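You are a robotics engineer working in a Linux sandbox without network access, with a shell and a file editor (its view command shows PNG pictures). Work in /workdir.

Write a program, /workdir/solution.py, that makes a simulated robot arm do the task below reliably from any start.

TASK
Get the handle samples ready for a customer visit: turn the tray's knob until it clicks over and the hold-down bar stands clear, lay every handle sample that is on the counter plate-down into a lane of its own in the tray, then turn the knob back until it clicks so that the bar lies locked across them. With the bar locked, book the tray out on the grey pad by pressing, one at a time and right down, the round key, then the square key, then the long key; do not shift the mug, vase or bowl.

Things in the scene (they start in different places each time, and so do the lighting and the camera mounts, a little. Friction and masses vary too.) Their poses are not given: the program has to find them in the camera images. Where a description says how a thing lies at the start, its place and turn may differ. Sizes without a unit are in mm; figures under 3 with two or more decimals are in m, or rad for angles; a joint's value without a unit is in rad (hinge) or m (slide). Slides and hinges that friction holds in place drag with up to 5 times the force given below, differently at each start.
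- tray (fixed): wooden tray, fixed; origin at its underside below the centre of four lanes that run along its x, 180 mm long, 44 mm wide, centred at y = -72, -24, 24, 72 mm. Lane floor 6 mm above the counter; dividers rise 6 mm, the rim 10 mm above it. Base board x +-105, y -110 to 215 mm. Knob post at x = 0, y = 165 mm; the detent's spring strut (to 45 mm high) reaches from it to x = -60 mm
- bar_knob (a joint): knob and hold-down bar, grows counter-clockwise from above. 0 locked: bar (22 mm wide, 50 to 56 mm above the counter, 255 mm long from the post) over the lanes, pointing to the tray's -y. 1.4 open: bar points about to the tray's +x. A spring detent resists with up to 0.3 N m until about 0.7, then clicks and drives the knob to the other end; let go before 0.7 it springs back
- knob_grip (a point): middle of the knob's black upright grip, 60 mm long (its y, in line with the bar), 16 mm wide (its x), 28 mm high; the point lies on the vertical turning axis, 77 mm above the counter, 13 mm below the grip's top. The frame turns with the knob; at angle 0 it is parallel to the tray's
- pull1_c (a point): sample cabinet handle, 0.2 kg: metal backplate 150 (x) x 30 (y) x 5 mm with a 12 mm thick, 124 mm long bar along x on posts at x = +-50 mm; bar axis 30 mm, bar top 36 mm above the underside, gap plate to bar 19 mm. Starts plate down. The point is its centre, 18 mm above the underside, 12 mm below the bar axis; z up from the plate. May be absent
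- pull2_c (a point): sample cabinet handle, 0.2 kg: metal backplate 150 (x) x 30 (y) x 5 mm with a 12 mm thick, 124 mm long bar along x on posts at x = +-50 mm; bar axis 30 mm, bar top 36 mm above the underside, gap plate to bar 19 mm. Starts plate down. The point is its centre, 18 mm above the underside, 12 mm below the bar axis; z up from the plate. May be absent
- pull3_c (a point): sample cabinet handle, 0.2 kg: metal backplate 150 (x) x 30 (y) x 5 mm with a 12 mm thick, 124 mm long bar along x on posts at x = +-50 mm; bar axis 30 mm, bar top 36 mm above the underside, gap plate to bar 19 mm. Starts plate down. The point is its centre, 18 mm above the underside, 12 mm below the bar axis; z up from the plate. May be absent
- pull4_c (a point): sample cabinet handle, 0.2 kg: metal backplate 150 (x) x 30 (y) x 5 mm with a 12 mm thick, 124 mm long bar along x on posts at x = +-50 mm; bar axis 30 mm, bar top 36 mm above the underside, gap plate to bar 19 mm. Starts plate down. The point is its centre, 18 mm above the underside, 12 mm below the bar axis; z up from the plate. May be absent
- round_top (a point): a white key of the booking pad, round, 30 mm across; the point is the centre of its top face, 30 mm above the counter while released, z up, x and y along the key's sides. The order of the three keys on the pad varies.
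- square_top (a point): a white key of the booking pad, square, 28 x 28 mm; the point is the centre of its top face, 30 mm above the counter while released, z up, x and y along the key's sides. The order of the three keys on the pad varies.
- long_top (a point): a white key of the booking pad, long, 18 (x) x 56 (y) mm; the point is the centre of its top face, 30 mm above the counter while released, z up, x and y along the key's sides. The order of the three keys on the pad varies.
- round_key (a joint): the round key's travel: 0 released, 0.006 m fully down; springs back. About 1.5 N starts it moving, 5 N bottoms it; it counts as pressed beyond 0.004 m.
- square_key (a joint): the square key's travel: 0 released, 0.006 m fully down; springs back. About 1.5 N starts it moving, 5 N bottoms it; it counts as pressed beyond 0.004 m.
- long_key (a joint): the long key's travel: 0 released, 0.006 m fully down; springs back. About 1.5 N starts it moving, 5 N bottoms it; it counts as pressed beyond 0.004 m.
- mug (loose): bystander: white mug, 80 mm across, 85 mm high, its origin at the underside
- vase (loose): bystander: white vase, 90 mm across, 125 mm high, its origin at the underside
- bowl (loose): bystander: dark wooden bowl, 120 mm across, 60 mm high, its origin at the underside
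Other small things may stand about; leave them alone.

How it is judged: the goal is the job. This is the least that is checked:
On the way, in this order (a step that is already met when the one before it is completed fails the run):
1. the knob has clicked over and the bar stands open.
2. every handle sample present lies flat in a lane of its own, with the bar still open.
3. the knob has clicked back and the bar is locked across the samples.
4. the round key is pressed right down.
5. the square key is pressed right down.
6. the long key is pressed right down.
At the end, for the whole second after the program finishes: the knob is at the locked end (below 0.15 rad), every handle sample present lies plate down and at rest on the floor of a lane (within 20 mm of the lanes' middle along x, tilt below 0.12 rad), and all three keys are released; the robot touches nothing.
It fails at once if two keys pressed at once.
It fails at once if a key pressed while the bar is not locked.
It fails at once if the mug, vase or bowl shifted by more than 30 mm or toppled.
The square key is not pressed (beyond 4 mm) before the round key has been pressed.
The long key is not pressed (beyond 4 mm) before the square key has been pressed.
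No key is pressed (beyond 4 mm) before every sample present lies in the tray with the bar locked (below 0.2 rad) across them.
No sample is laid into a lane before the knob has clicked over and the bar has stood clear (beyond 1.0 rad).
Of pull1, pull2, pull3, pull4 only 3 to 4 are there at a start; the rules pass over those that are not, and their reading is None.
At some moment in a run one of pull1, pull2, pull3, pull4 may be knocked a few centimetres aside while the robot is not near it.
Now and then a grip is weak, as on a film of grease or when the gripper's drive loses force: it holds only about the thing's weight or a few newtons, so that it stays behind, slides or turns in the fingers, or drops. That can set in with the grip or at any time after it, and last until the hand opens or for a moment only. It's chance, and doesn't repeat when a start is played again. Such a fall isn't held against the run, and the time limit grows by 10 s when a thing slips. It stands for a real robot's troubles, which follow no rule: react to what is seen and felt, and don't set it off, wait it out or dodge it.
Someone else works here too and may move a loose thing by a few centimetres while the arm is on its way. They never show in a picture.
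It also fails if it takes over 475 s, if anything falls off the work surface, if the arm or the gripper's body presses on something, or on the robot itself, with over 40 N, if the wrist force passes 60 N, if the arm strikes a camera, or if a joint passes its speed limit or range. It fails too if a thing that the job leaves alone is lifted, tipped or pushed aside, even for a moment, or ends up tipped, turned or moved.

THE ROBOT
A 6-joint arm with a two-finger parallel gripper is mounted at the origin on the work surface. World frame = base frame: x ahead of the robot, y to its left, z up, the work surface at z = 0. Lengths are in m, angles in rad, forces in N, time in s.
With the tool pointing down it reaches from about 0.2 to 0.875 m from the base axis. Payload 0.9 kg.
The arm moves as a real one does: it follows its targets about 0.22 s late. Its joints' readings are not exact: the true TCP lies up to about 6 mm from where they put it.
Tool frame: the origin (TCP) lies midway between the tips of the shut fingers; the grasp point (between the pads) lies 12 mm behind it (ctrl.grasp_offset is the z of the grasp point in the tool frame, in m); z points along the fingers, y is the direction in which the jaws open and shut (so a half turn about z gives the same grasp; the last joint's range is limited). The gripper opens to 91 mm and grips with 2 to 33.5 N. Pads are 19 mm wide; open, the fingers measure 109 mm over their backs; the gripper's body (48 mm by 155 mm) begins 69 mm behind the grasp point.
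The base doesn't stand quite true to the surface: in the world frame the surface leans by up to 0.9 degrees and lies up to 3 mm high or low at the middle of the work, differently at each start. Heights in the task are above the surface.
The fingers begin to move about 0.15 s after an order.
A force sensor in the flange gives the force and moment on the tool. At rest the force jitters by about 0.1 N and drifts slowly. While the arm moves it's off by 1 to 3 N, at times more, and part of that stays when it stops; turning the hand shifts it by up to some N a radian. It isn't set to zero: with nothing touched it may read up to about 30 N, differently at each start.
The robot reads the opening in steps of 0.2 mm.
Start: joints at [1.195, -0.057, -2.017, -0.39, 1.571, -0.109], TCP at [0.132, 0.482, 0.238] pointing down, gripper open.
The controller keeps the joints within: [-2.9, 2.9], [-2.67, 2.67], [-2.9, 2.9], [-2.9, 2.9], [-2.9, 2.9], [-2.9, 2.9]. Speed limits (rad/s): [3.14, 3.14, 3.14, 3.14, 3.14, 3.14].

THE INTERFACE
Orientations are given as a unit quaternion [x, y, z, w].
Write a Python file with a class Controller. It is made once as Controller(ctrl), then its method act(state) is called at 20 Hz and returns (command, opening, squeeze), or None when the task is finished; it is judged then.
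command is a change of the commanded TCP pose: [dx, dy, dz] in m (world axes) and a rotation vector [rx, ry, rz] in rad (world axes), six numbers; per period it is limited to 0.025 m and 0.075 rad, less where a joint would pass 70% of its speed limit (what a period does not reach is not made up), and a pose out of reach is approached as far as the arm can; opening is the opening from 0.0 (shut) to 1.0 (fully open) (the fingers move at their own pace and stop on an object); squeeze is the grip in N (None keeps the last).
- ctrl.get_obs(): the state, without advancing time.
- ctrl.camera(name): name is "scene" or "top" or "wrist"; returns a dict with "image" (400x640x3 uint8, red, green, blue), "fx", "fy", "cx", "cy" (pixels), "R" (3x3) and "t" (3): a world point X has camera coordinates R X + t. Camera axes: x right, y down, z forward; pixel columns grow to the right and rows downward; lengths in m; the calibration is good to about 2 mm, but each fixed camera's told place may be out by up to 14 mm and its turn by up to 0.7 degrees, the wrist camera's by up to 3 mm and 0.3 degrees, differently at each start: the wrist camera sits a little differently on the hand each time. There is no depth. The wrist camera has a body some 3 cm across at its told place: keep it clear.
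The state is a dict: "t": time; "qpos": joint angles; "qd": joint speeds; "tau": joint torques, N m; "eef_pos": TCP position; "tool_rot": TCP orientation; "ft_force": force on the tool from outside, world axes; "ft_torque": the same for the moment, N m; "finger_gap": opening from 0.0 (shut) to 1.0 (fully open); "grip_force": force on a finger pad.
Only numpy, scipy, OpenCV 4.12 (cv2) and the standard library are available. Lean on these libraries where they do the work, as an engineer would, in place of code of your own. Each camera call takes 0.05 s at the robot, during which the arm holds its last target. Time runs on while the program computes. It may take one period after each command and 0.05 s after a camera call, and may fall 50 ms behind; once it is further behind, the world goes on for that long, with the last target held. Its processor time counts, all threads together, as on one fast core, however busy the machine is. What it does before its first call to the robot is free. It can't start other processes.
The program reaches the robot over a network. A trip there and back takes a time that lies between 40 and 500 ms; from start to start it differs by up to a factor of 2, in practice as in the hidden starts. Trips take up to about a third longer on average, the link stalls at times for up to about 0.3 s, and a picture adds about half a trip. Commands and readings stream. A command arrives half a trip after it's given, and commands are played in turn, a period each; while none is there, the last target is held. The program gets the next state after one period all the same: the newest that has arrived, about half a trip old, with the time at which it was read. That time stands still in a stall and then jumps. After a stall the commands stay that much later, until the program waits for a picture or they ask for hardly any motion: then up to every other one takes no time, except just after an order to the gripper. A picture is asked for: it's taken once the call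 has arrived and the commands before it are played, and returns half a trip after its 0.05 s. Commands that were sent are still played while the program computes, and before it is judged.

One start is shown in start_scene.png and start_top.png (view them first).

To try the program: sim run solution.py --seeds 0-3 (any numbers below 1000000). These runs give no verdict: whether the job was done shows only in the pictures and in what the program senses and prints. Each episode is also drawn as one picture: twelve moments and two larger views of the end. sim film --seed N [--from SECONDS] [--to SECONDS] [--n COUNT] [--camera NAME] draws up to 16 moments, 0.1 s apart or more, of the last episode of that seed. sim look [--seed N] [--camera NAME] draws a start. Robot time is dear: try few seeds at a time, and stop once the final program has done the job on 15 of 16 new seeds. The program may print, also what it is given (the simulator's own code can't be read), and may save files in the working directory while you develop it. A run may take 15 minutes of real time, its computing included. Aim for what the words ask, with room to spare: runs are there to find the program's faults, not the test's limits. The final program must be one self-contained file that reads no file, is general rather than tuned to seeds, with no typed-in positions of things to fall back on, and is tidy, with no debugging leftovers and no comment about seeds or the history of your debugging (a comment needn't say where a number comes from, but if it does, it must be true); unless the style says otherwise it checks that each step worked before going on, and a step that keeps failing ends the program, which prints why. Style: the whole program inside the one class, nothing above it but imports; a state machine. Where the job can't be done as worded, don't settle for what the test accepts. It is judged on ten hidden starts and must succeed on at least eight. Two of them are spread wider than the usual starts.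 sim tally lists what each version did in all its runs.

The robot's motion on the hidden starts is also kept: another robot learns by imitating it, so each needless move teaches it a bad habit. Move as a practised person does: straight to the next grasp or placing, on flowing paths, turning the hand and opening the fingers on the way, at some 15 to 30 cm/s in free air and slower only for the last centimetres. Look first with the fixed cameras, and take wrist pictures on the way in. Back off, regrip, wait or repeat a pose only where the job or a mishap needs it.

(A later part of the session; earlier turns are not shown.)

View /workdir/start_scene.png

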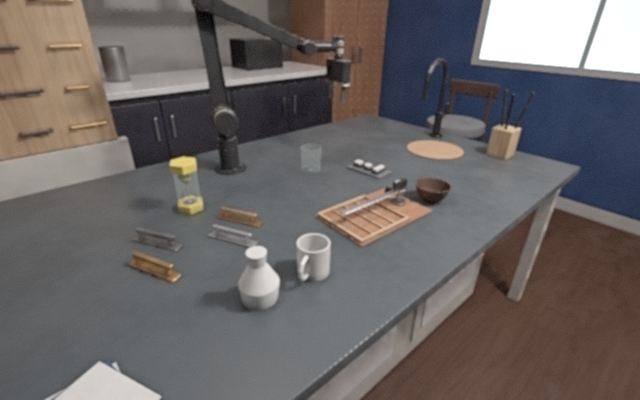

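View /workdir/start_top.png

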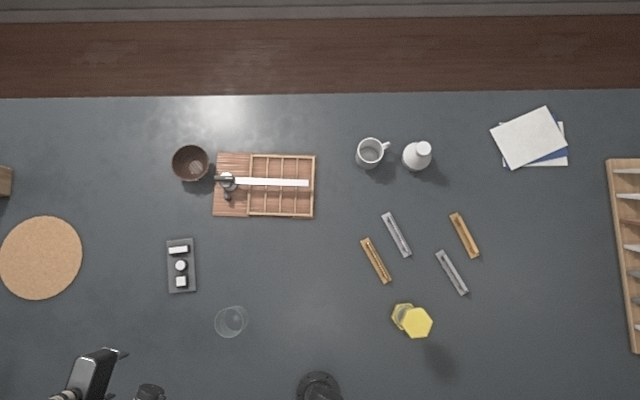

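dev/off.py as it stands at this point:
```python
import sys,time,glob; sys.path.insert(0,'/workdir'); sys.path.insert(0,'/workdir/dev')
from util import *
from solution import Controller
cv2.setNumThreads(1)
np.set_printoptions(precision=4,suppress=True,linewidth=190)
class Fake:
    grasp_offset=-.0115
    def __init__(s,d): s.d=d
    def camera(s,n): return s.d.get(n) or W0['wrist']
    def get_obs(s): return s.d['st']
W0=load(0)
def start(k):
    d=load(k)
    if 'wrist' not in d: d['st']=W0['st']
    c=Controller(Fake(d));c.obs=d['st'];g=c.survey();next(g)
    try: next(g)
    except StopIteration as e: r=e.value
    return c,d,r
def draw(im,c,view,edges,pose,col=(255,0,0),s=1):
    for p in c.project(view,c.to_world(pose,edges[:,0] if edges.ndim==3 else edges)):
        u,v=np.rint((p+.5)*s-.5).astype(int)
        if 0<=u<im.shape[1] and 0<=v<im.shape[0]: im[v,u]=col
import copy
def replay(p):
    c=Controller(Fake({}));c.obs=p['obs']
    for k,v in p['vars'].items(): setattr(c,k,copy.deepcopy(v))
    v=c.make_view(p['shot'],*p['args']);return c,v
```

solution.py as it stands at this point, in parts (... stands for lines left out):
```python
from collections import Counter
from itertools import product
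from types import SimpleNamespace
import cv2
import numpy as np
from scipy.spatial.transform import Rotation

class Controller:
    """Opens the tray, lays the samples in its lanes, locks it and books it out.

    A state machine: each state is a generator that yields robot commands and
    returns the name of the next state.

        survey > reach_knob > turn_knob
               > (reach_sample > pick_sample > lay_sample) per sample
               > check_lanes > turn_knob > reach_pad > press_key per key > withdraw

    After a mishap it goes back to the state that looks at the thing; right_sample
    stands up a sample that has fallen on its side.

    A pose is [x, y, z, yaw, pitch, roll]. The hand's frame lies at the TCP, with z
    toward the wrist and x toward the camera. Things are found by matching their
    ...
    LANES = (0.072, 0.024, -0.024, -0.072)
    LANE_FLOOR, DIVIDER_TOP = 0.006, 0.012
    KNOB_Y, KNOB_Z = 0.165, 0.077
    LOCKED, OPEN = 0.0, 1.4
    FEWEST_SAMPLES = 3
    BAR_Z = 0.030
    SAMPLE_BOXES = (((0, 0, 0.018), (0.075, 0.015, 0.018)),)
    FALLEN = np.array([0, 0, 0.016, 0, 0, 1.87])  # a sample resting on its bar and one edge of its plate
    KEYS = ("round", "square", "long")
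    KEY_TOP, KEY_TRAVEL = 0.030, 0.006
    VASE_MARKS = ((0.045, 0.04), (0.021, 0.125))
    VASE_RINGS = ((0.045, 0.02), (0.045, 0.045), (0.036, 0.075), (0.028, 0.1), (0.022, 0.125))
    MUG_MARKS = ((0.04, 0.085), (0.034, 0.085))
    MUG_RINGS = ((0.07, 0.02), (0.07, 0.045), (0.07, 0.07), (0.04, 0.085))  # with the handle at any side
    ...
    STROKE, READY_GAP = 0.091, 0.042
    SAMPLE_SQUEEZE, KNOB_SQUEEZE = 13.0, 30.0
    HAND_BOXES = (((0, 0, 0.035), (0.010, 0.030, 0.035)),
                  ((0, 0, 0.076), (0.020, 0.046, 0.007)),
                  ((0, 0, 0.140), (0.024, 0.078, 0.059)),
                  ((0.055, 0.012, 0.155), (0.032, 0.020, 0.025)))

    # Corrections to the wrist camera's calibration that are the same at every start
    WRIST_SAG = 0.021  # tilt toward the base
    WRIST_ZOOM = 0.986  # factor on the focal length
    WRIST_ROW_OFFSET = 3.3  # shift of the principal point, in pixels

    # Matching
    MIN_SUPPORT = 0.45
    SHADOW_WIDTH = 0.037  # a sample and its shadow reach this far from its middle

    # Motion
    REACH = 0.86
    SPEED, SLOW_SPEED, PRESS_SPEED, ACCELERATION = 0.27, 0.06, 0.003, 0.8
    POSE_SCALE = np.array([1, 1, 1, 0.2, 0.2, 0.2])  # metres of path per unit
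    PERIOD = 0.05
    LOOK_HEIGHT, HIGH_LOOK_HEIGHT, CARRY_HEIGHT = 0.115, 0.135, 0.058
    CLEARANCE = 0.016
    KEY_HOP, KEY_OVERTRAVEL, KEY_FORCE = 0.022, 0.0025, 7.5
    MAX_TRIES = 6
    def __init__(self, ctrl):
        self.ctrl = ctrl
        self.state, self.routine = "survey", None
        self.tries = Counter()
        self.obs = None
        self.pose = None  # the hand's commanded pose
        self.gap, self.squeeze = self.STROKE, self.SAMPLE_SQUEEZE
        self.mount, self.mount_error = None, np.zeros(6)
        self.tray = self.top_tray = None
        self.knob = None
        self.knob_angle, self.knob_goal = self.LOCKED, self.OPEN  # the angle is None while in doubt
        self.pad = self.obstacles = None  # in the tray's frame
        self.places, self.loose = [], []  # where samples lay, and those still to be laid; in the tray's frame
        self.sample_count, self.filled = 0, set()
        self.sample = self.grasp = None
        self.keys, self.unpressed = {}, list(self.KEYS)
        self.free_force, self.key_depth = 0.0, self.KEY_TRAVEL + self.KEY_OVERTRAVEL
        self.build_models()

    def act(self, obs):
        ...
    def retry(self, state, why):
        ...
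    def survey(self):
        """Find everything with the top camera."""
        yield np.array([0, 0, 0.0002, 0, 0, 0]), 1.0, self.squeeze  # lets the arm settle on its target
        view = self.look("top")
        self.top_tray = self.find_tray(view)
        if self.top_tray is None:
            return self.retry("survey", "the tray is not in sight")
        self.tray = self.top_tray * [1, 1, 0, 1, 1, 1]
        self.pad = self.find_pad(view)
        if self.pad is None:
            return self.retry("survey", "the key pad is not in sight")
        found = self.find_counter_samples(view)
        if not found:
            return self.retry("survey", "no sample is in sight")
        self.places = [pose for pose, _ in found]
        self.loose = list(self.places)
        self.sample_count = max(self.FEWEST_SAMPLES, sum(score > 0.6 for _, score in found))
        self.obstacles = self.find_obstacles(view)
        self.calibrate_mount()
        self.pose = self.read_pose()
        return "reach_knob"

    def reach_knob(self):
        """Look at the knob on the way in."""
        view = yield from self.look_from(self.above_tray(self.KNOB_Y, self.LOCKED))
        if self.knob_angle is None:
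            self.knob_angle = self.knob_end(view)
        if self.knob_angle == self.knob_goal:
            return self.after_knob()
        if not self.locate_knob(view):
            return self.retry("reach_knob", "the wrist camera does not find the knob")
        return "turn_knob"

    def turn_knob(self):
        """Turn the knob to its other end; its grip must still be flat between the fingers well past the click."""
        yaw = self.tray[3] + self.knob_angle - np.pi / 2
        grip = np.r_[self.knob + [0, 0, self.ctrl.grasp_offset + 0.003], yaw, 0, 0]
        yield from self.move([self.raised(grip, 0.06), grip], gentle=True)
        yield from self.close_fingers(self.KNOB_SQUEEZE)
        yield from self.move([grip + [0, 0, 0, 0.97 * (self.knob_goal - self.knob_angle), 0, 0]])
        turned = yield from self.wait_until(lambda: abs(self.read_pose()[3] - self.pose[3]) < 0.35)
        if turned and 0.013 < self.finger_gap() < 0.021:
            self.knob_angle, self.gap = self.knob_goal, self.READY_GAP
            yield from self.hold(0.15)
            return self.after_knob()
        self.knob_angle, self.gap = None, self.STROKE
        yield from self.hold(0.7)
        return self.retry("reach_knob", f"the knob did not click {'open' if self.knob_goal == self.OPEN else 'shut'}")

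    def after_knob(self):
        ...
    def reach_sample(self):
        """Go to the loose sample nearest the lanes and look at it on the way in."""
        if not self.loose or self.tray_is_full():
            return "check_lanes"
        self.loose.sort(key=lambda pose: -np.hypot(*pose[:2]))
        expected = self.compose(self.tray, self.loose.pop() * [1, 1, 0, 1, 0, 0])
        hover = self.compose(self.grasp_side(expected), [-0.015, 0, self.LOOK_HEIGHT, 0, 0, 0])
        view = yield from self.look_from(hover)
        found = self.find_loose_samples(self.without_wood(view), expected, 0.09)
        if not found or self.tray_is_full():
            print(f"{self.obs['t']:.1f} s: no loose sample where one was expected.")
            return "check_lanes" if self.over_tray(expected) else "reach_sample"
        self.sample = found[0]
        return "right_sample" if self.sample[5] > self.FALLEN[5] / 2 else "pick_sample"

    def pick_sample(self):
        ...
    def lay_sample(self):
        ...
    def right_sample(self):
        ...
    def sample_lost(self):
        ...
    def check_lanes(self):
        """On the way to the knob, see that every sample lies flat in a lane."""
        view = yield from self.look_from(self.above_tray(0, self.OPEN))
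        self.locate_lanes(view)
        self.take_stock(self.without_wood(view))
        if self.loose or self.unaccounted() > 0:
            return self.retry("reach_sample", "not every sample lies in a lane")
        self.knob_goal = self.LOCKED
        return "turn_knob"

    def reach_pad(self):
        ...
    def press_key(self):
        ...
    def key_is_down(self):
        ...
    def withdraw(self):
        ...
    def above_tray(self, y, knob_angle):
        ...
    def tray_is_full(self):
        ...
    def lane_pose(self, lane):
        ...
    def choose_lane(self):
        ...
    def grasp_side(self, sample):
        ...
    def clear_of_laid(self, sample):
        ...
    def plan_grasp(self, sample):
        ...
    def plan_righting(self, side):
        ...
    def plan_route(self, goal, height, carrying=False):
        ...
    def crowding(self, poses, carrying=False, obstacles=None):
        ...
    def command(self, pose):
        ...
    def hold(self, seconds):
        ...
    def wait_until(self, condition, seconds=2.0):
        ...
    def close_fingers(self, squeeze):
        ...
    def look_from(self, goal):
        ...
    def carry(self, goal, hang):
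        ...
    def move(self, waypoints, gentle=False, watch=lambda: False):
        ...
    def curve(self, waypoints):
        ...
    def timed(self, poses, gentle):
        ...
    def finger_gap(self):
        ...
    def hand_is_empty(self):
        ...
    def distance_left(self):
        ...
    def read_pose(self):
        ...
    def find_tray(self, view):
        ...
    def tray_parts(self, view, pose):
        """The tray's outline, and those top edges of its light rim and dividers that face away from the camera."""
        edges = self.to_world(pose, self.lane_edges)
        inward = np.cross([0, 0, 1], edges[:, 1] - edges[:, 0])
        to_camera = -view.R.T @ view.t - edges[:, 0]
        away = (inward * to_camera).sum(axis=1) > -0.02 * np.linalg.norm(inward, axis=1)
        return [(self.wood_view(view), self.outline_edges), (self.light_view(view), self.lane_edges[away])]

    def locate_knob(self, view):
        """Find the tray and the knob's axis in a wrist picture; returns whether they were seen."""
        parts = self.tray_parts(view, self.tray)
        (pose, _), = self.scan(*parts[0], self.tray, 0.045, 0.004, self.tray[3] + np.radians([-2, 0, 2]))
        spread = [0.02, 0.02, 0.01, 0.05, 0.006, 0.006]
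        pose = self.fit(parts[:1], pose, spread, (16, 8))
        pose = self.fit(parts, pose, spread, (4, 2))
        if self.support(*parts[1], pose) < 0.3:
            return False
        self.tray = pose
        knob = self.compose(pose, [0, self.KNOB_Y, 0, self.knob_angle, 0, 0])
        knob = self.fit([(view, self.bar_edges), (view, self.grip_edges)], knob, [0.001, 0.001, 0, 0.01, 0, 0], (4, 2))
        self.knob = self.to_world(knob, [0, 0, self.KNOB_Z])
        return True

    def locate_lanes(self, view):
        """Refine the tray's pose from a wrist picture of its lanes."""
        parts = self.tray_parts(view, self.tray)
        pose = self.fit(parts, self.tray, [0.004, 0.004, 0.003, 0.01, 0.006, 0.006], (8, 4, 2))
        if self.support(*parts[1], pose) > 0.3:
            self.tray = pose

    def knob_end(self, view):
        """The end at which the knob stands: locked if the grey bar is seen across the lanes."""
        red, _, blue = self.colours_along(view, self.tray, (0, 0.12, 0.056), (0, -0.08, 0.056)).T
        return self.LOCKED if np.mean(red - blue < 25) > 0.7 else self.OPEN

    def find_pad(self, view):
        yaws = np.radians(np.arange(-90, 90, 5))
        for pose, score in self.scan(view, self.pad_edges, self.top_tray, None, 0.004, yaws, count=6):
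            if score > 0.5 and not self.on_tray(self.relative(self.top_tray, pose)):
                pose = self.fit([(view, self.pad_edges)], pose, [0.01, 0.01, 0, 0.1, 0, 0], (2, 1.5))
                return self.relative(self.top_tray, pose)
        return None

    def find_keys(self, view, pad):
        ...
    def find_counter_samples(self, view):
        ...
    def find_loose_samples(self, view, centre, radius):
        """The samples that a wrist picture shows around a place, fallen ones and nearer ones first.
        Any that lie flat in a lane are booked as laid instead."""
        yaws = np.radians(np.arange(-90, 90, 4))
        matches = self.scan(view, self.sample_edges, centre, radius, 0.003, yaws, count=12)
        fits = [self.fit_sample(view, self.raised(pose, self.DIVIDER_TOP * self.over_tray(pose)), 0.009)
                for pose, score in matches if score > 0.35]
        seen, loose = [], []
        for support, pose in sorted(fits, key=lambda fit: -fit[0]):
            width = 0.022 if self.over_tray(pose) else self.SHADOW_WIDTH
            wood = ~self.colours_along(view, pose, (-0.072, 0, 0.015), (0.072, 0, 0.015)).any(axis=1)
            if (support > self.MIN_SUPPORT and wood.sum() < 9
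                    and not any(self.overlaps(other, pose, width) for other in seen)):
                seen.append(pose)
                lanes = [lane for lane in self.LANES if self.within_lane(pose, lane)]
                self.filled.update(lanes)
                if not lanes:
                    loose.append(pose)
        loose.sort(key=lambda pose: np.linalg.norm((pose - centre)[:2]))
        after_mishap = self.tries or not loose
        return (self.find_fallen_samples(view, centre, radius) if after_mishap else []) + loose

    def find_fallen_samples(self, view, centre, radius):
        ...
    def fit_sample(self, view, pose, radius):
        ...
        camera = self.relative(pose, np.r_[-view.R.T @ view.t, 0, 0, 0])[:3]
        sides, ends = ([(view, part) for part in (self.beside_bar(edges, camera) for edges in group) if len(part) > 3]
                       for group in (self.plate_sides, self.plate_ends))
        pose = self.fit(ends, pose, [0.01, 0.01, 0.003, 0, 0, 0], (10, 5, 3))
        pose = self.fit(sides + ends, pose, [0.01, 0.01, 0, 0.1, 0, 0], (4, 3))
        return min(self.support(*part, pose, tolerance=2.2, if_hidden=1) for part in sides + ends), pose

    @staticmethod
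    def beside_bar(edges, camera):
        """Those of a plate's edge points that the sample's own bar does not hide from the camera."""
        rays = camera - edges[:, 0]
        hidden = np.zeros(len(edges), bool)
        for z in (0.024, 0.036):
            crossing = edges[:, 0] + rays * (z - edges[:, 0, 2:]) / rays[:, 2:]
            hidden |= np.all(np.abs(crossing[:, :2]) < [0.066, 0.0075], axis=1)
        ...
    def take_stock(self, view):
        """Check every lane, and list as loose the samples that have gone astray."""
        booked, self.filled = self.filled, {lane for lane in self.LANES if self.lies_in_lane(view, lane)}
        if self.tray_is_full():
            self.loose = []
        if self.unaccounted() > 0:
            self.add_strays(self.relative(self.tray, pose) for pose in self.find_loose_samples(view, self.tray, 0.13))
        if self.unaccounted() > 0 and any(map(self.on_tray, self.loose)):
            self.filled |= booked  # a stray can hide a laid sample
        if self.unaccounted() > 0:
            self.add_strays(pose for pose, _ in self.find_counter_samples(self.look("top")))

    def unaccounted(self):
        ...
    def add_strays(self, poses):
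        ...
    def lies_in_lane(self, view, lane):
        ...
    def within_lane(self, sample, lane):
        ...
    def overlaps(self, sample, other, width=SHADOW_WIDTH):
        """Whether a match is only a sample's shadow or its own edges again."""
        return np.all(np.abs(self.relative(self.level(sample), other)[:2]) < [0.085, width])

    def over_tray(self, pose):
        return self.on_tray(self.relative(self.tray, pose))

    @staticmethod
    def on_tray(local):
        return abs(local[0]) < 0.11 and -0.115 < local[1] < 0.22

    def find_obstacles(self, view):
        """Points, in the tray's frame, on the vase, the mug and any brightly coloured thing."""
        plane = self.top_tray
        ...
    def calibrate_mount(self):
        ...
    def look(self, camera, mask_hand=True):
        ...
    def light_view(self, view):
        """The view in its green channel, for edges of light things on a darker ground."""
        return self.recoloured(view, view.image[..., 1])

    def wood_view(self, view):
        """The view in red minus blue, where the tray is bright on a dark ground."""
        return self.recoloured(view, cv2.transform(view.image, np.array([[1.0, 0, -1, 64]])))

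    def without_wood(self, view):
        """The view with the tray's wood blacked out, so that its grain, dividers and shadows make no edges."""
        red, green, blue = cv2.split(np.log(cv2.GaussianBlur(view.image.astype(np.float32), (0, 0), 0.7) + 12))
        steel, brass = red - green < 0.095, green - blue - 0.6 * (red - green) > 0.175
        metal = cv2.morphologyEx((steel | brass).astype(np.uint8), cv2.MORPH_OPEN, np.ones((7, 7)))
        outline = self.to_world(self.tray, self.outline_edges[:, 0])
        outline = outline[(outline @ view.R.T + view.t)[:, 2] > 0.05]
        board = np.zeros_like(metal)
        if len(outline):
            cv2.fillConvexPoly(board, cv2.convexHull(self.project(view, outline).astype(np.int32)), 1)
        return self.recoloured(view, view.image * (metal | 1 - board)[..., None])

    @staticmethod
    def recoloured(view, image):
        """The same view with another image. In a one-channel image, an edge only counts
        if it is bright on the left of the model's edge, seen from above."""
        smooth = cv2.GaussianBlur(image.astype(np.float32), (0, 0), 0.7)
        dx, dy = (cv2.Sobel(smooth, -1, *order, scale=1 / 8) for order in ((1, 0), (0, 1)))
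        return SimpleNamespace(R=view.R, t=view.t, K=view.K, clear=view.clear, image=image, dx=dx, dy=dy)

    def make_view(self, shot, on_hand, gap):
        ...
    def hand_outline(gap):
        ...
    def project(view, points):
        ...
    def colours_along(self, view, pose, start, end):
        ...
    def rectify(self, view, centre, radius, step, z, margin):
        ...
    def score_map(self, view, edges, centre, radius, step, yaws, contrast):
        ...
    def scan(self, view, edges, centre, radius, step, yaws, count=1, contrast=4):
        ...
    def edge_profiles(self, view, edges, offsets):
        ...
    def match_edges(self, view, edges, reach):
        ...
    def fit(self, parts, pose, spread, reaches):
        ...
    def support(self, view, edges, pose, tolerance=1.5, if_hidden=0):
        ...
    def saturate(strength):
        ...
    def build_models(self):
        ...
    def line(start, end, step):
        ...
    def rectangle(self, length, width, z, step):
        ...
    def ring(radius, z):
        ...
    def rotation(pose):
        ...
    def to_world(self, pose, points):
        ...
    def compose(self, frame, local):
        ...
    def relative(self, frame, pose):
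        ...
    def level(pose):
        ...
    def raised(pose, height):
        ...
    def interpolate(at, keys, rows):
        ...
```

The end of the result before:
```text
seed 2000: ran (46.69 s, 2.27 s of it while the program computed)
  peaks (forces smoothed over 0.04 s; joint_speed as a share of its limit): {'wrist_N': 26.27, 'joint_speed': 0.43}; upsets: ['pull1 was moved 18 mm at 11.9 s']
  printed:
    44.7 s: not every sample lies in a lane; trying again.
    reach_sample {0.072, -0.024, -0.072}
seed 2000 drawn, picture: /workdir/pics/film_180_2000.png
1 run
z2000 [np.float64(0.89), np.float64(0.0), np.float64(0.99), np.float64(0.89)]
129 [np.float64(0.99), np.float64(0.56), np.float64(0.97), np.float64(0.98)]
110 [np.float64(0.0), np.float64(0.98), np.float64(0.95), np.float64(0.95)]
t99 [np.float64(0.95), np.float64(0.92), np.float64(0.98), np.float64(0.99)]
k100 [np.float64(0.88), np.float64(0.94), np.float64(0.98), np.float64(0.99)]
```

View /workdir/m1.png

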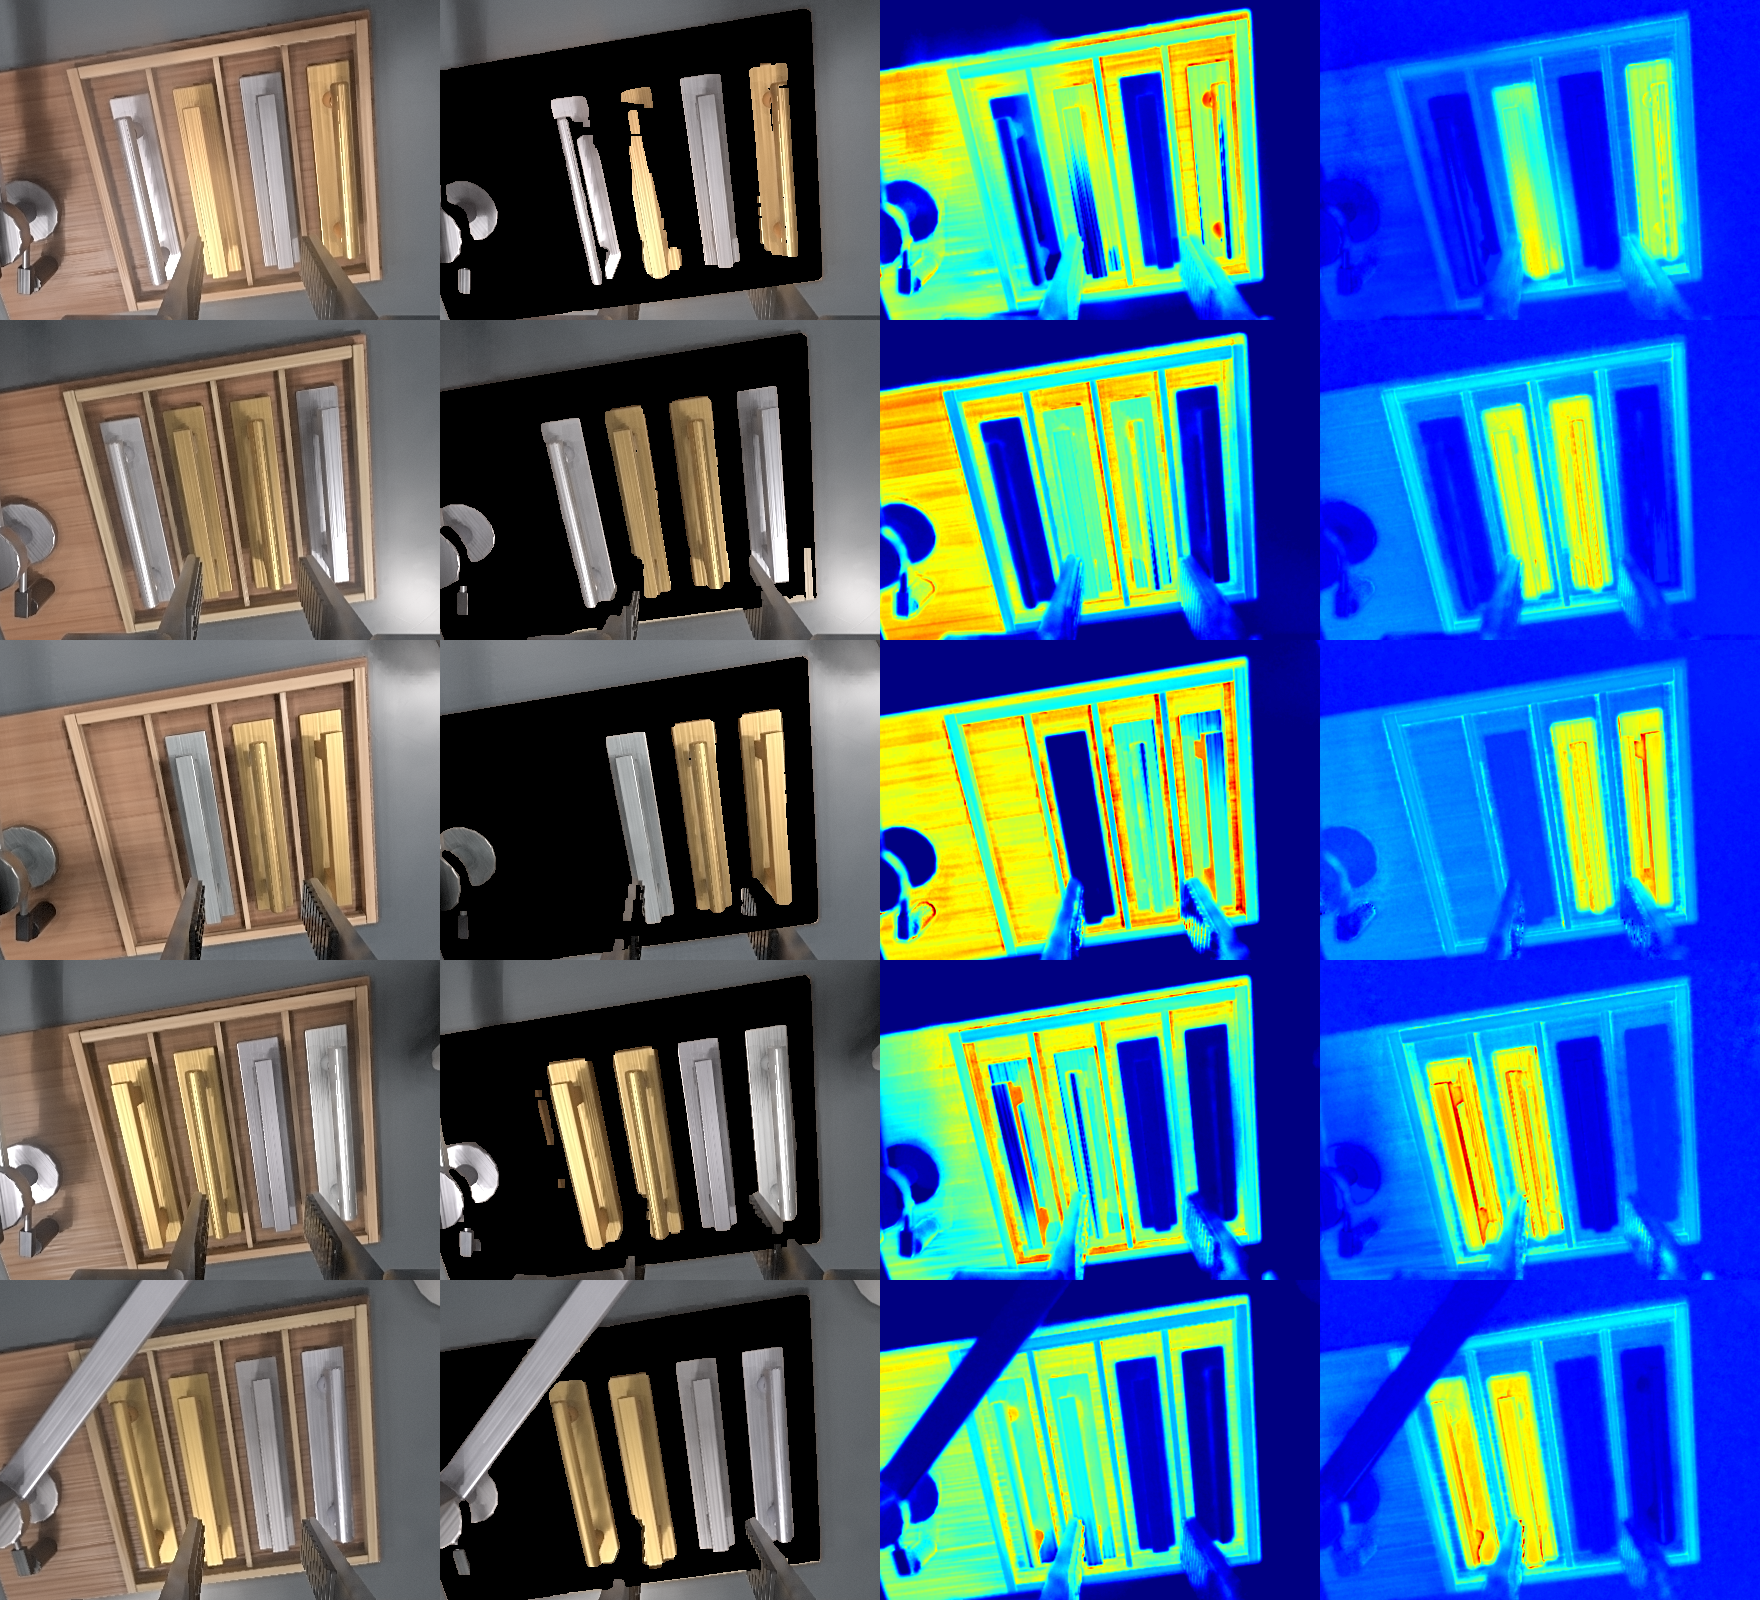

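```bash
cd /workdir && python3 - <<'P'
s=open('solution.py').read()
def rep(a,b):
    global s
    assert s.count(a)==1,(a,s.count(a))
    s=s.replace(a,b)
def between(a,b,new):
    global s
    i=s.index(a);j=s.index(b,i);s=s[:i]+new+s[j:]
rep('''        if self.knob_angle is None:
            self.knob_angle = self.knob_end(view)
        if self.knob_angle == self.knob_goal:
            return self.after_knob()
        if not self.locate_knob(view):
            return self.retry("reach_knob", "the wrist camera does not find the knob")
        return "turn_knob"
''','''        if not self.locate_knob(view):
            return self.retry("reach_knob", "the wrist camera does not find the knob")
        return self.after_knob() if abs(self.knob_angle - self.knob_goal) < 0.07 else "turn_knob"
''')
rep("abs(self.read_pose()[3] - self.pose[3]) < 0.35)","abs(self.read_pose()[3] - self.pose[3]) < 0.2)")
rep("0.013 < self.finger_gap() < 0.021","0.014 < self.finger_gap() < 0.018")
rep('''        self.knob_angle, self.gap = None, self.STROKE
''','''        self.gap = self.STROKE
''')
rep("self.LOCKED, self.OPEN  # the angle is None while in doubt","self.LOCKED, self.OPEN")
between('    def locate_knob(self','    def locate_lanes','''    def locate_knob(self, view):
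        """Find the tray, the knob's axis and the knob's angle in a wrist picture; returns whether they were seen."""
        parts = self.tray_parts(view, self.tray)
        (tray, _), = self.scan(*parts[0], self.tray, 0.045, 0.004, self.tray[3] + np.radians([-2, 0, 2]))
        spread = [0.02, 0.02, 0.01, 0.05, 0.006, 0.006]
        tray = self.fit(parts[:1], tray, spread, (16, 8))
        tray = self.fit(parts, tray, spread, (4, 2))
        if self.support(*parts[1], tray) < 0.3:
            return False
        self.tray = tray
        turns = [self.compose(tray, [0, self.KNOB_Y, 0, angle, 0, 0]) for angle in np.arange(-0.06, 1.47, 0.02)]
        supports = [self.support(view, self.bar_edges, knob, tolerance=4) for knob in turns]
        knob = self.fit([(view, self.bar_edges), (view, self.grip_edges)], turns[np.argmax(supports)],
                        [0.001, 0.001, 0, 0.02, 0, 0], (4, 2))
        self.knob, self.knob_angle = self.to_world(knob, [0, 0, self.KNOB_Z]), knob[3] - tray[3]
        self.dbg = supports, knob
        return max(supports) > 0.5

''')
between('    def knob_end(self','    def find_pad','')
rep('''        steel, brass = red - green < 0.095, green - blue - 0.6 * (red - green) > 0.175
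        metal = cv2.morphologyEx((steel | brass).astype(np.uint8), cv2.MORPH_OPEN, np.ones((7, 7)))
''','''        redness, yellowness = red - green, green - blue - 0.6 * (red - green)
        metal = np.zeros_like(view.clear)
        for steel, brass, width in self.METAL_COLOURS:
            patches = ((redness < steel) | (yellowness > brass)).astype(np.uint8)
            metal |= cv2.morphologyEx(patches, cv2.MORPH_OPEN, np.ones((width, width)))
''')
rep('''    MIN_SUPPORT = 0.45
''','''    MIN_SUPPORT = 0.45
    # Most redness of steel, least yellowness of brass, least width in pixels: a wide patch may be paler, as in haze
    METAL_COLOURS = ((0.095, 0.175, 7), (0.125, 0.10, 17))
''')
open('solution.py','w').write(s)
P
cd dev; cat > t_h.py <<'P'
from off import *
np.set_printoptions(precision=2)
def haze(im,a,cx,cy,s=90):
    y,x=np.mgrid[:400,:640];w=a*np.exp(-((x-cx)**2+(y-cy)**2)/2/s**2)[...,None]
    return np.clip(im*(1-w)+w*(cv2.GaussianBlur(im,(0,0),30)*1.1+10),0,255).astype(np.uint8)
if __name__=='__main__':
  D=[]
  for k in 'z2000 t99 t103 d3 110 118 129 0 3 11 119 k100'.split():
    L,P=readlog(k);D.append((k,[p for p in P if p['state']=='check_lanes' and p['args'][0]][0]))
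  for name,M in (('old',((.095,.175,7),)),('new',Controller.METAL_COLOURS),('b',((.095,.175,7),(.125,.125,13),(.14,.09,23))),('raw',((9,.175,7),))):
    for a in (0,.3,.5,.65):
        S=[];F=[]
        for k,p in D:
            if k=='z2000' and a: continue
            for cx in ((250,400) if a else (0,)):
                q=dict(p,shot=dict(p['shot'],image=haze(p['shot']['image'],a,cx,170)));c,v=replay(q);c.METAL_COLOURS=M;c.locate_lanes(v);w=c.without_wood(v)
                for l in c.LANES:
                    s,h=c.fit_sample(w,c.lane_pose(l),.017);(S if l in p['vars']['filled'] else F).append(s*c.within_lane(h,l))
        print(name,a,'missed',sum(np.array(S)<.45),'of',len(S),np.sort(S)[:6],'empty max',round(max(F),2))
P
python3 t_h.py; python3 - <<'P'
from t_h import *
out=[]
for k in 'z2000 t99 t103 d3 d6 d95 110 118 129 0 3 11 119 k100'.split():
    L,P=readlog(k)
    for p in P:
        if p['state']=='reach_knob':
          for a in (0,.6):
            q=dict(p,shot=dict(p['shot'],image=haze(p['shot']['image'],a,320,120)));c,v=replay(q);t=time.process_time();ok=c.locate_knob(v);S=np.array(c.dbg[0]);i=S.argmax();o=np.delete(S,range(max(i-6,0),min(i+7,len(S))))
            print(k,a,ok,f'{time.process_time()-t:.2f}s angle {c.knob_angle:.3f} best {S[i]:.2f} other {o.max():.2f}',c.relative(c.tray,np.r_[c.knob,0,0,0])[:2]*1e3,end='   |  ' if not a else '\n')
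            if k=='k100' and not a: im=v.image.copy();draw(im,c,v,c.bar_edges,c.dbg[1]);draw(im,c,v,c.grip_edges,c.dbg[1]);out.append(im)
save('../m1.png',grid(out,3))
P
```

View /workdir/m1.png

```text
old 0 missed 1 of 43 [0.   0.56 0.88 0.89 0.89 0.89] empty max 0.0
old 0.3 missed 2 of 78 [0.   0.   0.53 0.53 0.69 0.84] empty max 0.0
old 0.5 missed 6 of 78 [0.   0.   0.   0.   0.21 0.42] empty max 0.0
old 0.65 missed 13 of 78 [0.   0.   0.   0.   0.   0.15] empty max 0.0
new 0 missed 4 of 43 [0.   0.   0.07 0.26 0.62 0.68] empty max 0.0
new 0.3 missed 15 of 78 [0. 0. 0. 0. 0. 0.] empty max 0.0
new 0.5 missed 15 of 78 [0. 0. 0. 0. 0. 0.] empty max 0.0
new 0.65 missed 16 of 78 [0. 0. 0. 0. 0. 0.] empty max 0.0
b 0 missed 6 of 43 [0.   0.   0.   0.04 0.2  0.43] empty max 0.0
b 0.3 missed 18 of 78 [0. 0. 0. 0. 0. 0.] empty max 0.0
b 0.5 missed 14 of 78 [0. 0. 0. 0. 0. 0.] empty max 0.0
b 0.65 missed 17 of 78 [0. 0. 0. 0. 0. 0.] empty max 0.0
raw 0 missed 21 of 43 [0. 0. 0. 0. 0. 0.] empty max 0.0
raw 0.3 missed 34 of 78 [0. 0. 0. 0. 0. 0.] empty max 0.0
raw 0.5 missed 40 of 78 [0. 0. 0. 0. 0. 0.] empty max 0.0
raw 0.65 missed 41 of 78 [0. 0. 0. 0. 0. 0.] empty max 0.0
z2000 0 True 0.04s angle -0.012 best 0.97 other 0.46 [  1.14 164.98]   |  z2000 0.6 True 0.04s angle -0.005 best 0.91 other 0.30 [  1.25 164.99]
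t99 0 True 0.04s angle -0.004 best 0.96 other 0.47 [  0.21 165.  ]   |  t99 0.6 True 0.04s angle -0.003 best 0.87 other 0.29 [  0.21 165.  ]
t103 0 True 0.04s angle -0.010 best 0.98 other 0.48 [  0.29 164.99]   |  t103 0.6 True 0.04s angle -0.006 best 0.93 other 0.32 [  0.35 165.  ]
d3 0 True 0.04s angle 0.010 best 0.98 other 0.51 [ -0.81 164.99]   |  d3 0.6 True 0.04s angle 0.011 best 0.92 other 0.38 [ -0.8  164.99]
d6 0 True 0.04s angle -0.016 best 0.98 other 0.53 [  1.87 164.97]   |  d6 0.6 True 0.04s angle -0.013 best 0.91 other 0.38 [  1.89 164.98]
d95 0 True 0.04s angle -0.009 best 0.97 other 0.48 [  0.58 164.99]   |  d95 0.6 True 0.03s angle -0.009 best 0.89 other 0.36 [  0.58 164.99]
110 0 True 0.04s angle -0.011 best 0.98 other 0.46 [ -0.38 165.  ]   |  110 0.6 True 0.04s angle -0.004 best 0.94 other 0.40 [ -0.43 165.  ]
118 0 True 0.04s angle -0.010 best 0.96 other 0.48 [  0.55 165.  ]   |  118 0.6 True 0.04s angle -0.010 best 0.87 other 0.34 [  0.57 165.  ]
129 0 True 0.04s angle 0.006 best 0.97 other 0.51 [ -0.33 165.  ]   |  129 0.6 True 0.04s angle 0.006 best 0.89 other 0.39 [ -0.32 165.  ]
0 0 True 0.03s angle -0.007 best 0.97 other 0.48 [  0.45 165.  ]   |  0 0.6 True 0.04s angle -0.008 best 0.90 other 0.33 [  0.51 165.  ]
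3 0 True 0.04s angle 0.010 best 0.98 other 0.51 [ -0.79 164.99]   |  3 0.6 True 0.04s angle 0.011 best 0.92 other 0.37 [ -0.78 164.99]
11 0 True 0.04s angle -0.009 best 0.98 other 0.58 [  0.45 164.99]   |  11 0.6 True 0.04s angle -0.009 best 0.92 other 0.46 [  0.46 164.99]
119 0 True 0.04s angle 0.002 best 0.99 other 0.59 [  0.53 165.  ]   |  119 0.6 True 0.03s angle 0.003 best 0.95 other 0.41 [  0.56 165.  ]
k100 0 True 0.04s angle -0.010 best 0.98 other 0.52 [  1.55 164.98]   |  k100 0.6 True 0.04s angle 0.001 best 0.92 other 0.34 [  1.55 164.98]
k100 0 True 0.03s angle 0.687 best 0.95 other 0.53 [  1.25 166.01]   |  k100 0.6 True 0.04s angle 0.686 best 0.88 other 0.30 [  1.32 166.07]
k100 0 True 0.04s angle -0.014 best 0.98 other 0.51 [  1.59 164.97]   |  k100 0.6 True 0.04s angle -0.014 best 0.92 other 0.37 [  1.63 164.97]
```

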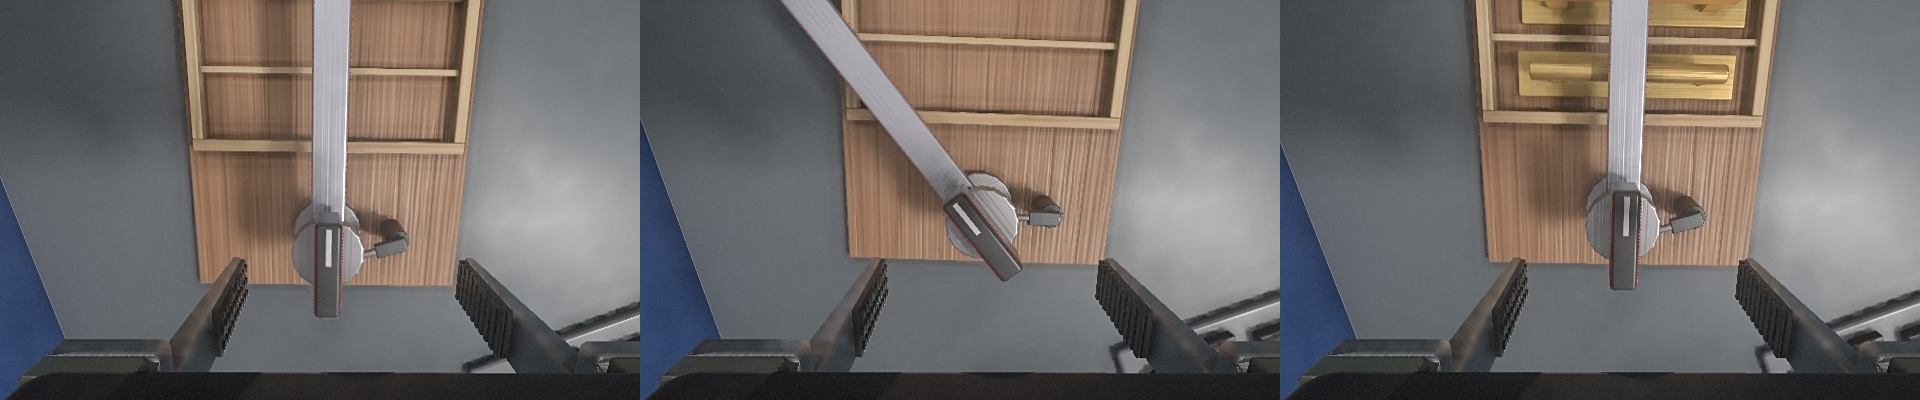

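```bash
cd /workdir/dev; cat > t_h2.py <<'P'
from t_h import *
from multiprocessing import Pool
import itertools
M=[(.095,.175),(.12,.145),(.12,.12),(.145,.12),(.145,.095),(.07,.21),(.095,.145),(.095,.12),(.17,.08),(.05,.145),(.145,.175)]
def one(k):
    L,P=readlog(k);p=[p for p in P if p['state']=='check_lanes' and p['args'][0]][0];R=[];im=p['shot']['image']
    tint=lambda g:np.clip(im*np.array(g),0,255).astype(np.uint8)
    V=[('clear',im)]+[('tint',tint(g)) for g in((1.05,1,.95),(.95,1,1.05),(1,1.04,1),(1,.96,1))]
    if k!='z2000': V+=[(f'h{a}',haze(im,a,cx,170)) for a in(.3,.5,.65) for cx in(250,400)]
    for n,i in V:
        c,v=replay(dict(p,shot=dict(p['shot'],image=i)));c.locate_lanes(v);S=[]
        for m in M:
            c.METAL_COLOURS=((*m,7),);w=c.without_wood(v);S.append([s*c.within_lane(h,l) for l in c.LANES for s,h in[c.fit_sample(w,c.lane_pose(l),.017)]])
        R+=[(k,n,l in p['vars']['filled'],s) for l,s in zip(c.LANES,np.array(S).T)]
    return R
with Pool(4) as p: R=sum(p.map(one,'z2000 t99 t103 d3 110 118 129 0 3 11 119 k100'.split()),[])
S=np.array([r[3] for r in R]);T=np.array([r[2] for r in R]);N=np.array([r[1] for r in R])
print('empty max',S[~T].max(0));print('z2000',R[1])
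for n in(1,2,3,4):
    B=sorted(((S[T][:,(0,*c)].max(1)<.45).sum(),c) for c in itertools.combinations(range(1,len(M)),n-1))[:3]
    for e,c in B: print(e,'of',T.sum(),[M[i] for i in(0,*c)],{g:int((S[T&(N==g)][:,(0,*c)].max(1)<.45).sum()) for g in sorted(set(N.tolist()))})
P
python3 t_h2.py
```

```text
empty max [0.   0.   0.   0.71 0.9  0.   0.   0.   0.99 0.   0.  ]
z2000 ('z2000', 'clear', True, array([0.  , 0.6 , 0.6 , 0.6 , 0.56, 0.  , 0.6 , 0.6 , 0.57, 0.6 , 0.  ]))
53 of 449 [(0.095, 0.175)] {'clear': 1, 'h0.3': 2, 'h0.5': 6, 'h0.65': 13, 'tint': 31}
8 of 449 [(0.095, 0.175), (0.145, 0.12)] {'clear': 0, 'h0.3': 0, 'h0.5': 1, 'h0.65': 3, 'tint': 4}
10 of 449 [(0.095, 0.175), (0.12, 0.12)] {'clear': 0, 'h0.3': 0, 'h0.5': 1, 'h0.65': 3, 'tint': 6}
11 of 449 [(0.095, 0.175), (0.12, 0.145)] {'clear': 0, 'h0.3': 0, 'h0.5': 0, 'h0.65': 1, 'tint': 10}
2 of 449 [(0.095, 0.175), (0.12, 0.145), (0.145, 0.095)] {'clear': 0, 'h0.3': 0, 'h0.5': 0, 'h0.65': 0, 'tint': 2}
2 of 449 [(0.095, 0.175), (0.12, 0.145), (0.17, 0.08)] {'clear': 0, 'h0.3': 0, 'h0.5': 0, 'h0.65': 1, 'tint': 1}
2 of 449 [(0.095, 0.175), (0.145, 0.095), (0.095, 0.145)] {'clear': 0, 'h0.3': 0, 'h0.5': 0, 'h0.65': 0, 'tint': 2}
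0 of 449 [(0.095, 0.175), (0.12, 0.145), (0.12, 0.12), (0.17, 0.08)] {'clear': 0, 'h0.3': 0, 'h0.5': 0, 'h0.65': 0, 'tint': 0}
0 of 449 [(0.095, 0.175), (0.12, 0.145), (0.145, 0.12), (0.17, 0.08)] {'clear': 0, 'h0.3': 0, 'h0.5': 0, 'h0.65': 0, 'tint': 0}
0 of 449 [(0.095, 0.175), (0.12, 0.145), (0.095, 0.12), (0.17, 0.08)] {'clear': 0, 'h0.3': 0, 'h0.5': 0, 'h0.65': 0, 'tint': 0}
```

```bash
cd /workdir && python3 - <<'P'
s=open('solution.py').read()
def between(a,b,new):
    global s
    i=s.index(a);j=s.index(b,i);s=s[:i]+new+s[j:]
between('    def without_wood(self','    @staticmethod\n    def recoloured','''    def without_wood(self, view, limits=METAL_LIMITS[0]):
        """The view with the tray's wood blacked out, so that its grain, dividers and shadows make no edges."""
        outline = self.to_world(self.tray, self.outline_edges[:, 0])
        outline = outline[(outline @ view.R.T + view.t)[:, 2] > 0.05]
        board = np.zeros_like(view.clear)
        if len(outline):
            cv2.fillConvexPoly(board, cv2.convexHull(self.project(view, outline).astype(np.int32)), 1)
        colours = np.log(cv2.GaussianBlur(view.image.astype(np.float32), (0, 0), 0.7) + 12)
        counter = np.median(colours[(view.clear > board)][::20] @ self.HUES, axis=0)
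        self.dbg2 = counter, np.median(colours[(view.clear & board) > 0][::20] @ self.HUES, axis=0)
        redness, yellowness = np.moveaxis(colours @ self.HUES - counter, 2, 0)
        metal = ((redness < limits[0]) | (yellowness > limits[1])).astype(np.uint8)
        metal = cv2.morphologyEx(metal, cv2.MORPH_OPEN, np.ones((7, 7)))
        return self.recoloured(view, view.image * (metal | 1 - board)[..., None])

''')
between('    # Most redness of steel','    SHADOW_WIDTH','''    HUES = np.array([[1, -0.6], [-1, 1.6], [0, -1]], np.float32)  # log colour to redness and yellowness
    METAL_LIMITS = ((0.095, 0.175),)
''')
open('solution.py','w').write(s)
P
cd dev; python3 - <<'P'
from off import *
np.set_printoptions(precision=3)
for k in 'z2000 t99 t103 d3 d6 d95 110 118 129 0 3 11 119 k100'.split():
    L,P=readlog(k);p=[p for p in P if p['state']=='check_lanes' and p['args'][0]][0];c,v=replay(p);c.locate_lanes(v);c.without_wood(v)
    col=np.log(v.image.astype(float)+12)@c.HUES;o=[]
    for l in sorted(p['vars']['filled']):
        px=c.project(v,c.to_world(c.lane_pose(l),c.line((-.03,0,.015),(.06,0,.015),.002)[:,0])).astype(int);o.append(np.median(col[px[:,1],px[:,0]],axis=0)-c.dbg2[0])
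    print(f'{k:6}','counter',c.dbg2[0],'wood',c.dbg2[1]-c.dbg2[0],'samples',*o)
P
```

```text
z2000  counter [-0.025 -0.016] wood [0.219 0.032] samples [0.247 0.247] [ 0.074 -0.02 ] [0.153 0.228] [0.025 0.016]
t99    counter [-0.028 -0.008] wood [0.196 0.062] samples [0.038 0.007] [ 0.05  -0.029] [0.15  0.283] [0.082 0.312]
t103   counter [-0.042 -0.003] wood [0.223 0.062] samples [0.249 0.317] [0.056 0.01 ] [0.201 0.267]
d3     counter [-0.034 -0.017] wood [0.241 0.069] samples [0.108 0.047] [0.199 0.225] [0.281 0.349]
d6     counter [-0.027 -0.02 ] wood [0.267 0.088] samples [0.068 0.005]
d95    counter [-0.03  -0.009] wood [0.228 0.076] samples [0.258 0.281] [0.117 0.058] [ 0.062 -0.046]
110    counter [-0.028 -0.013] wood [0.25  0.071] samples [0.338 0.404] [0.234 0.33 ] [0.012 0.023]
118    counter [-0.042 -0.009] wood [0.217 0.075] samples [ 0.047 -0.013] [0.046 0.008] [0.217 0.317] [0.299 0.417]
129    counter [-0.023 -0.012] wood [0.206 0.063] samples [ 0.044 -0.011] [0.223 0.289] [0.203 0.278] [0.065 0.004]
0      counter [-0.035 -0.017] wood [0.224 0.061] samples [0.219 0.244] [0.133 0.274] [0.059 0.008] [ 0.055 -0.001]
3      counter [-0.034 -0.017] wood [0.239 0.07 ] samples [0.093 0.038] [0.22  0.276] [0.232 0.282]
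11     counter [-0.031 -0.022] wood [0.258 0.093] samples [0.285 0.352] [0.042 0.015] [0.232 0.307]
119    counter [-0.035 -0.008] wood [0.226 0.073] samples [0.3   0.349] [0.196 0.278] [ 0.057 -0.04 ] [ 0.057 -0.003]
k100   counter [-0.036 -0.012] wood [0.205 0.054] samples [ 0.076 -0.037] [ 0.061 -0.009] [0.196 0.293] [0.264 0.344]
```

```bash
cd /workdir && python3 - <<'P'
s=open('solution.py').read()
def rep(a,b):
    global s
    assert s.count(a)==1,(a,s.count(a))
    s=s.replace(a,b)
def between(a,b,new):
    global s
    i=s.index(a);j=s.index(b,i);s=s[:i]+new+s[j:]
between('    def without_wood(self','    @staticmethod\n    def recoloured','''    def without_wood(self, view):
        """Versions of the view with the tray's wood blacked out, so that its grain, dividers and shadows
        make no edges; one for each pair of colour limits."""
        outline = self.to_world(self.tray, self.outline_edges[:, 0])
        outline = outline[(outline @ view.R.T + view.t)[:, 2] > 0.05]
        board = np.zeros_like(view.clear)
        if len(outline):
            cv2.fillConvexPoly(board, cv2.convexHull(self.project(view, outline).astype(np.int32)), 1)
        red, green, blue = cv2.split(np.log(cv2.GaussianBlur(view.image.astype(np.float32), (0, 0), 0.7) + 12))
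        for steel, brass in self.METAL_LIMITS:
            metal = (red - green < steel) | (green - blue - 0.6 * (red - green) > brass)
            metal = cv2.morphologyEx(metal.astype(np.uint8), cv2.MORPH_OPEN, np.ones((7, 7)))
            yield self.recoloured(view, view.image * (metal | 1 - board)[..., None])

''')
between('    HUES = np','    SHADOW_WIDTH','''    # The most redness of steel and the least yellowness of brass: in a clear picture, then in hazier ones
    METAL_LIMITS = ((0.095, 0.175), (0.12, 0.145), (0.12, 0.12), (0.12, 0.095))
''')
rep("self.find_loose_samples(self.without_wood(view), expected, 0.09)","self.find_loose_samples(view, expected, 0.09)")
rep("self.take_stock(self.without_wood(view))","self.take_stock(view)")
rep('''        Any that lie flat in a lane are booked as laid instead."""
        yaws''','''        Any that lie flat in a lane are booked as laid instead."""
        for masked in self.without_wood(view):
            found = self.find_upright_samples(masked, centre, radius)
            if self.tries or not found:  # a sample can only have fallen over in a mishap
                found = self.find_fallen_samples(masked, centre, radius) + found
            if found:
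                return found
        return []

    def find_upright_samples(self, view, centre, radius):
        yaws''')
rep('''        loose.sort(key=lambda pose: np.linalg.norm((pose - centre)[:2]))
        after_mishap = self.tries or not loose
        return (self.find_fallen_samples(view, centre, radius) if after_mishap else []) + loose
''','''        return sorted(loose, key=lambda pose: np.linalg.norm((pose - centre)[:2]))
''')
rep('''        booked, self.filled = self.filled, {lane for lane in self.LANES if self.lies_in_lane(view, lane)}
''','''        booked, self.filled = self.filled, set()
        for masked in self.without_wood(view):
            self.filled |= {lane for lane in self.LANES if lane not in self.filled and self.lies_in_lane(masked, lane)}
            if booked <= self.filled:
                break
''')
rep("        self.dbg = supports, knob\n        return max(supports) > 0.5","        return max(supports) > 0.7")
open('solution.py','w').write(s)
P
cd dev; cat > t_h3.py <<'P'
from t_h import *
from multiprocessing import Pool
def one(k):
    L,P=readlog(k);p=[p for p in P if p['state']=='check_lanes' and p['args'][0]][0];R=[];im=p['shot']['image']
    tint=lambda g:np.clip(im*np.array(g),0,255).astype(np.uint8)
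    V=[('clear',im)]+[('tint',tint(g)) for g in((1.025,1,.975),(.975,1,1.025),(1,1.02,1),(1,.98,1))]
    V+=[(f'h{a}',haze(im,a*(.4 if k=='z2000' else 1),cx,170)) for a in(.3,.5,.65,.75) for cx in(250,320,400)]
    for n,i in V:
        c,v=replay(dict(p,shot=dict(p['shot'],image=i)));c.locate_lanes(v)
        S=[[s*c.within_lane(h,l) for l in c.LANES for s,h in[c.fit_sample(w,c.lane_pose(l),.017)]] for w in c.without_wood(v)]
        R+=[(k,n,l in p['vars']['filled'],s) for l,s in zip(c.LANES,np.array(S).T)]
    return R
with Pool(4) as p: R=sum(p.map(one,'z2000 t99 t103 d3 110 118 129 0 3 11 119 k100'.split()),[])
S=np.array([r[3] for r in R]);T=np.array([r[2] for r in R]);N=np.array([r[1] for r in R])
print('empty max',S[~T].max(0),T.sum(),(~T).sum())
for n in(1,2,3,4): print(n,{g:int((S[T&(N==g)][:,:n].max(1)<.45).sum()) for g in sorted(set(N.tolist()))})
print([r for r in R if r[2] and r[3].max()<.45])
for k in('z2000','d6','d95'):
    L,P=readlog(k)
    for p in P[2:]:
        if not p['args'][0]:
            c,v=replay(p);print(k,[(c.relative(c.level(c.pose),c.compose(c.tray,q))[:2].round(2),round(float(s),2)) for q,s in c.find_counter_samples(v)],c.pose[:4])
# fallen ones must not pass as laid
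for k,I in(('t99',(4,8)),('t103',(4,8)),('d95',(12,14))):
    L,P=readlog(k)
    for i in I:
        c,v=replay(P[i]);print(k,i,sorted(P[i]['vars']['filled']),[[l for l in c.LANES if c.lies_in_lane(w,l)] for w in c.without_wood(v)])
P
python3 t_h3.py
```

```text
empty max [0.   0.   0.96 0.  ] 731 85
1 {'clear': 1, 'h0.3': 7, 'h0.5': 13, 'h0.65': 23, 'h0.75': 35, 'tint': 12}
2 {'clear': 0, 'h0.3': 2, 'h0.5': 3, 'h0.65': 4, 'h0.75': 6, 'tint': 4}
3 {'clear': 0, 'h0.3': 0, 'h0.5': 0, 'h0.65': 0, 'h0.75': 0, 'tint': 1}
4 {'clear': 0, 'h0.3': 0, 'h0.5': 0, 'h0.65': 0, 'h0.75': 0, 'tint': 0}
[]
z2000 [(array([0.19, 0.15]), 0.64), (array([-0.14, -0.06]), 0.6), (array([-0.23, -0.07]), 0.59), (array([-0.38, -0.1 ]), 0.58)] [ 0.6   0.09  0.14 -0.16]
d6 [(array([-0.11, -0.54]), 0.91), (array([-0.38, -0.1 ]), 0.57), (array([-0.14, -0.05]), 0.54), (array([-0.26, -0.08]), 0.54)] [ 0.64  0.09  0.14 -0.21]
d6 [(array([-0.11, -0.54]), 0.91), (array([-0.37, -0.1 ]), 0.57), (array([-0.14, -0.05]), 0.54), (array([-0.26, -0.08]), 0.54)] [ 0.64  0.09  0.14 -0.21]
d95 [(array([-0.13, -0.07]), 0.62), (array([-0.35, -0.12]), 0.58), (array([-0.24, -0.09]), 0.56), (array([0.17, 0.18]), 0.54)] [ 0.61  0.07  0.14 -0.21]
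d95 [(array([-0.21, -0.09]), 0.59), (array([-0.35, -0.12]), 0.58), (array([0.17, 0.18]), 0.55)] [ 0.61  0.07  0.14 -0.21]
t99 4 [] [[], [], [], []]
t99 8 [0.024, 0.072] [[0.072, 0.024], [0.072, 0.024], [0.072, 0.024], [0.072, 0.024]]
t103 4 [] [[], [-0.024], [-0.024], [-0.024]]
t103 8 [-0.024, 0.024] [[0.024, -0.024], [0.024, -0.024], [0.024, -0.024], [-0.024]]
d95 12 [-0.072, 0.024, 0.072] [[0.072, 0.024, -0.072], [0.072, 0.024, -0.072], [0.072, 0.024, -0.072], [0.072, 0.024, -0.072]]
d95 14 [-0.072, 0.024, 0.072] [[0.072, 0.024, -0.072], [0.072, 0.024, -0.072], [0.072, 0.024, -0.072], [0.072, 0.024, -0.072]]
```

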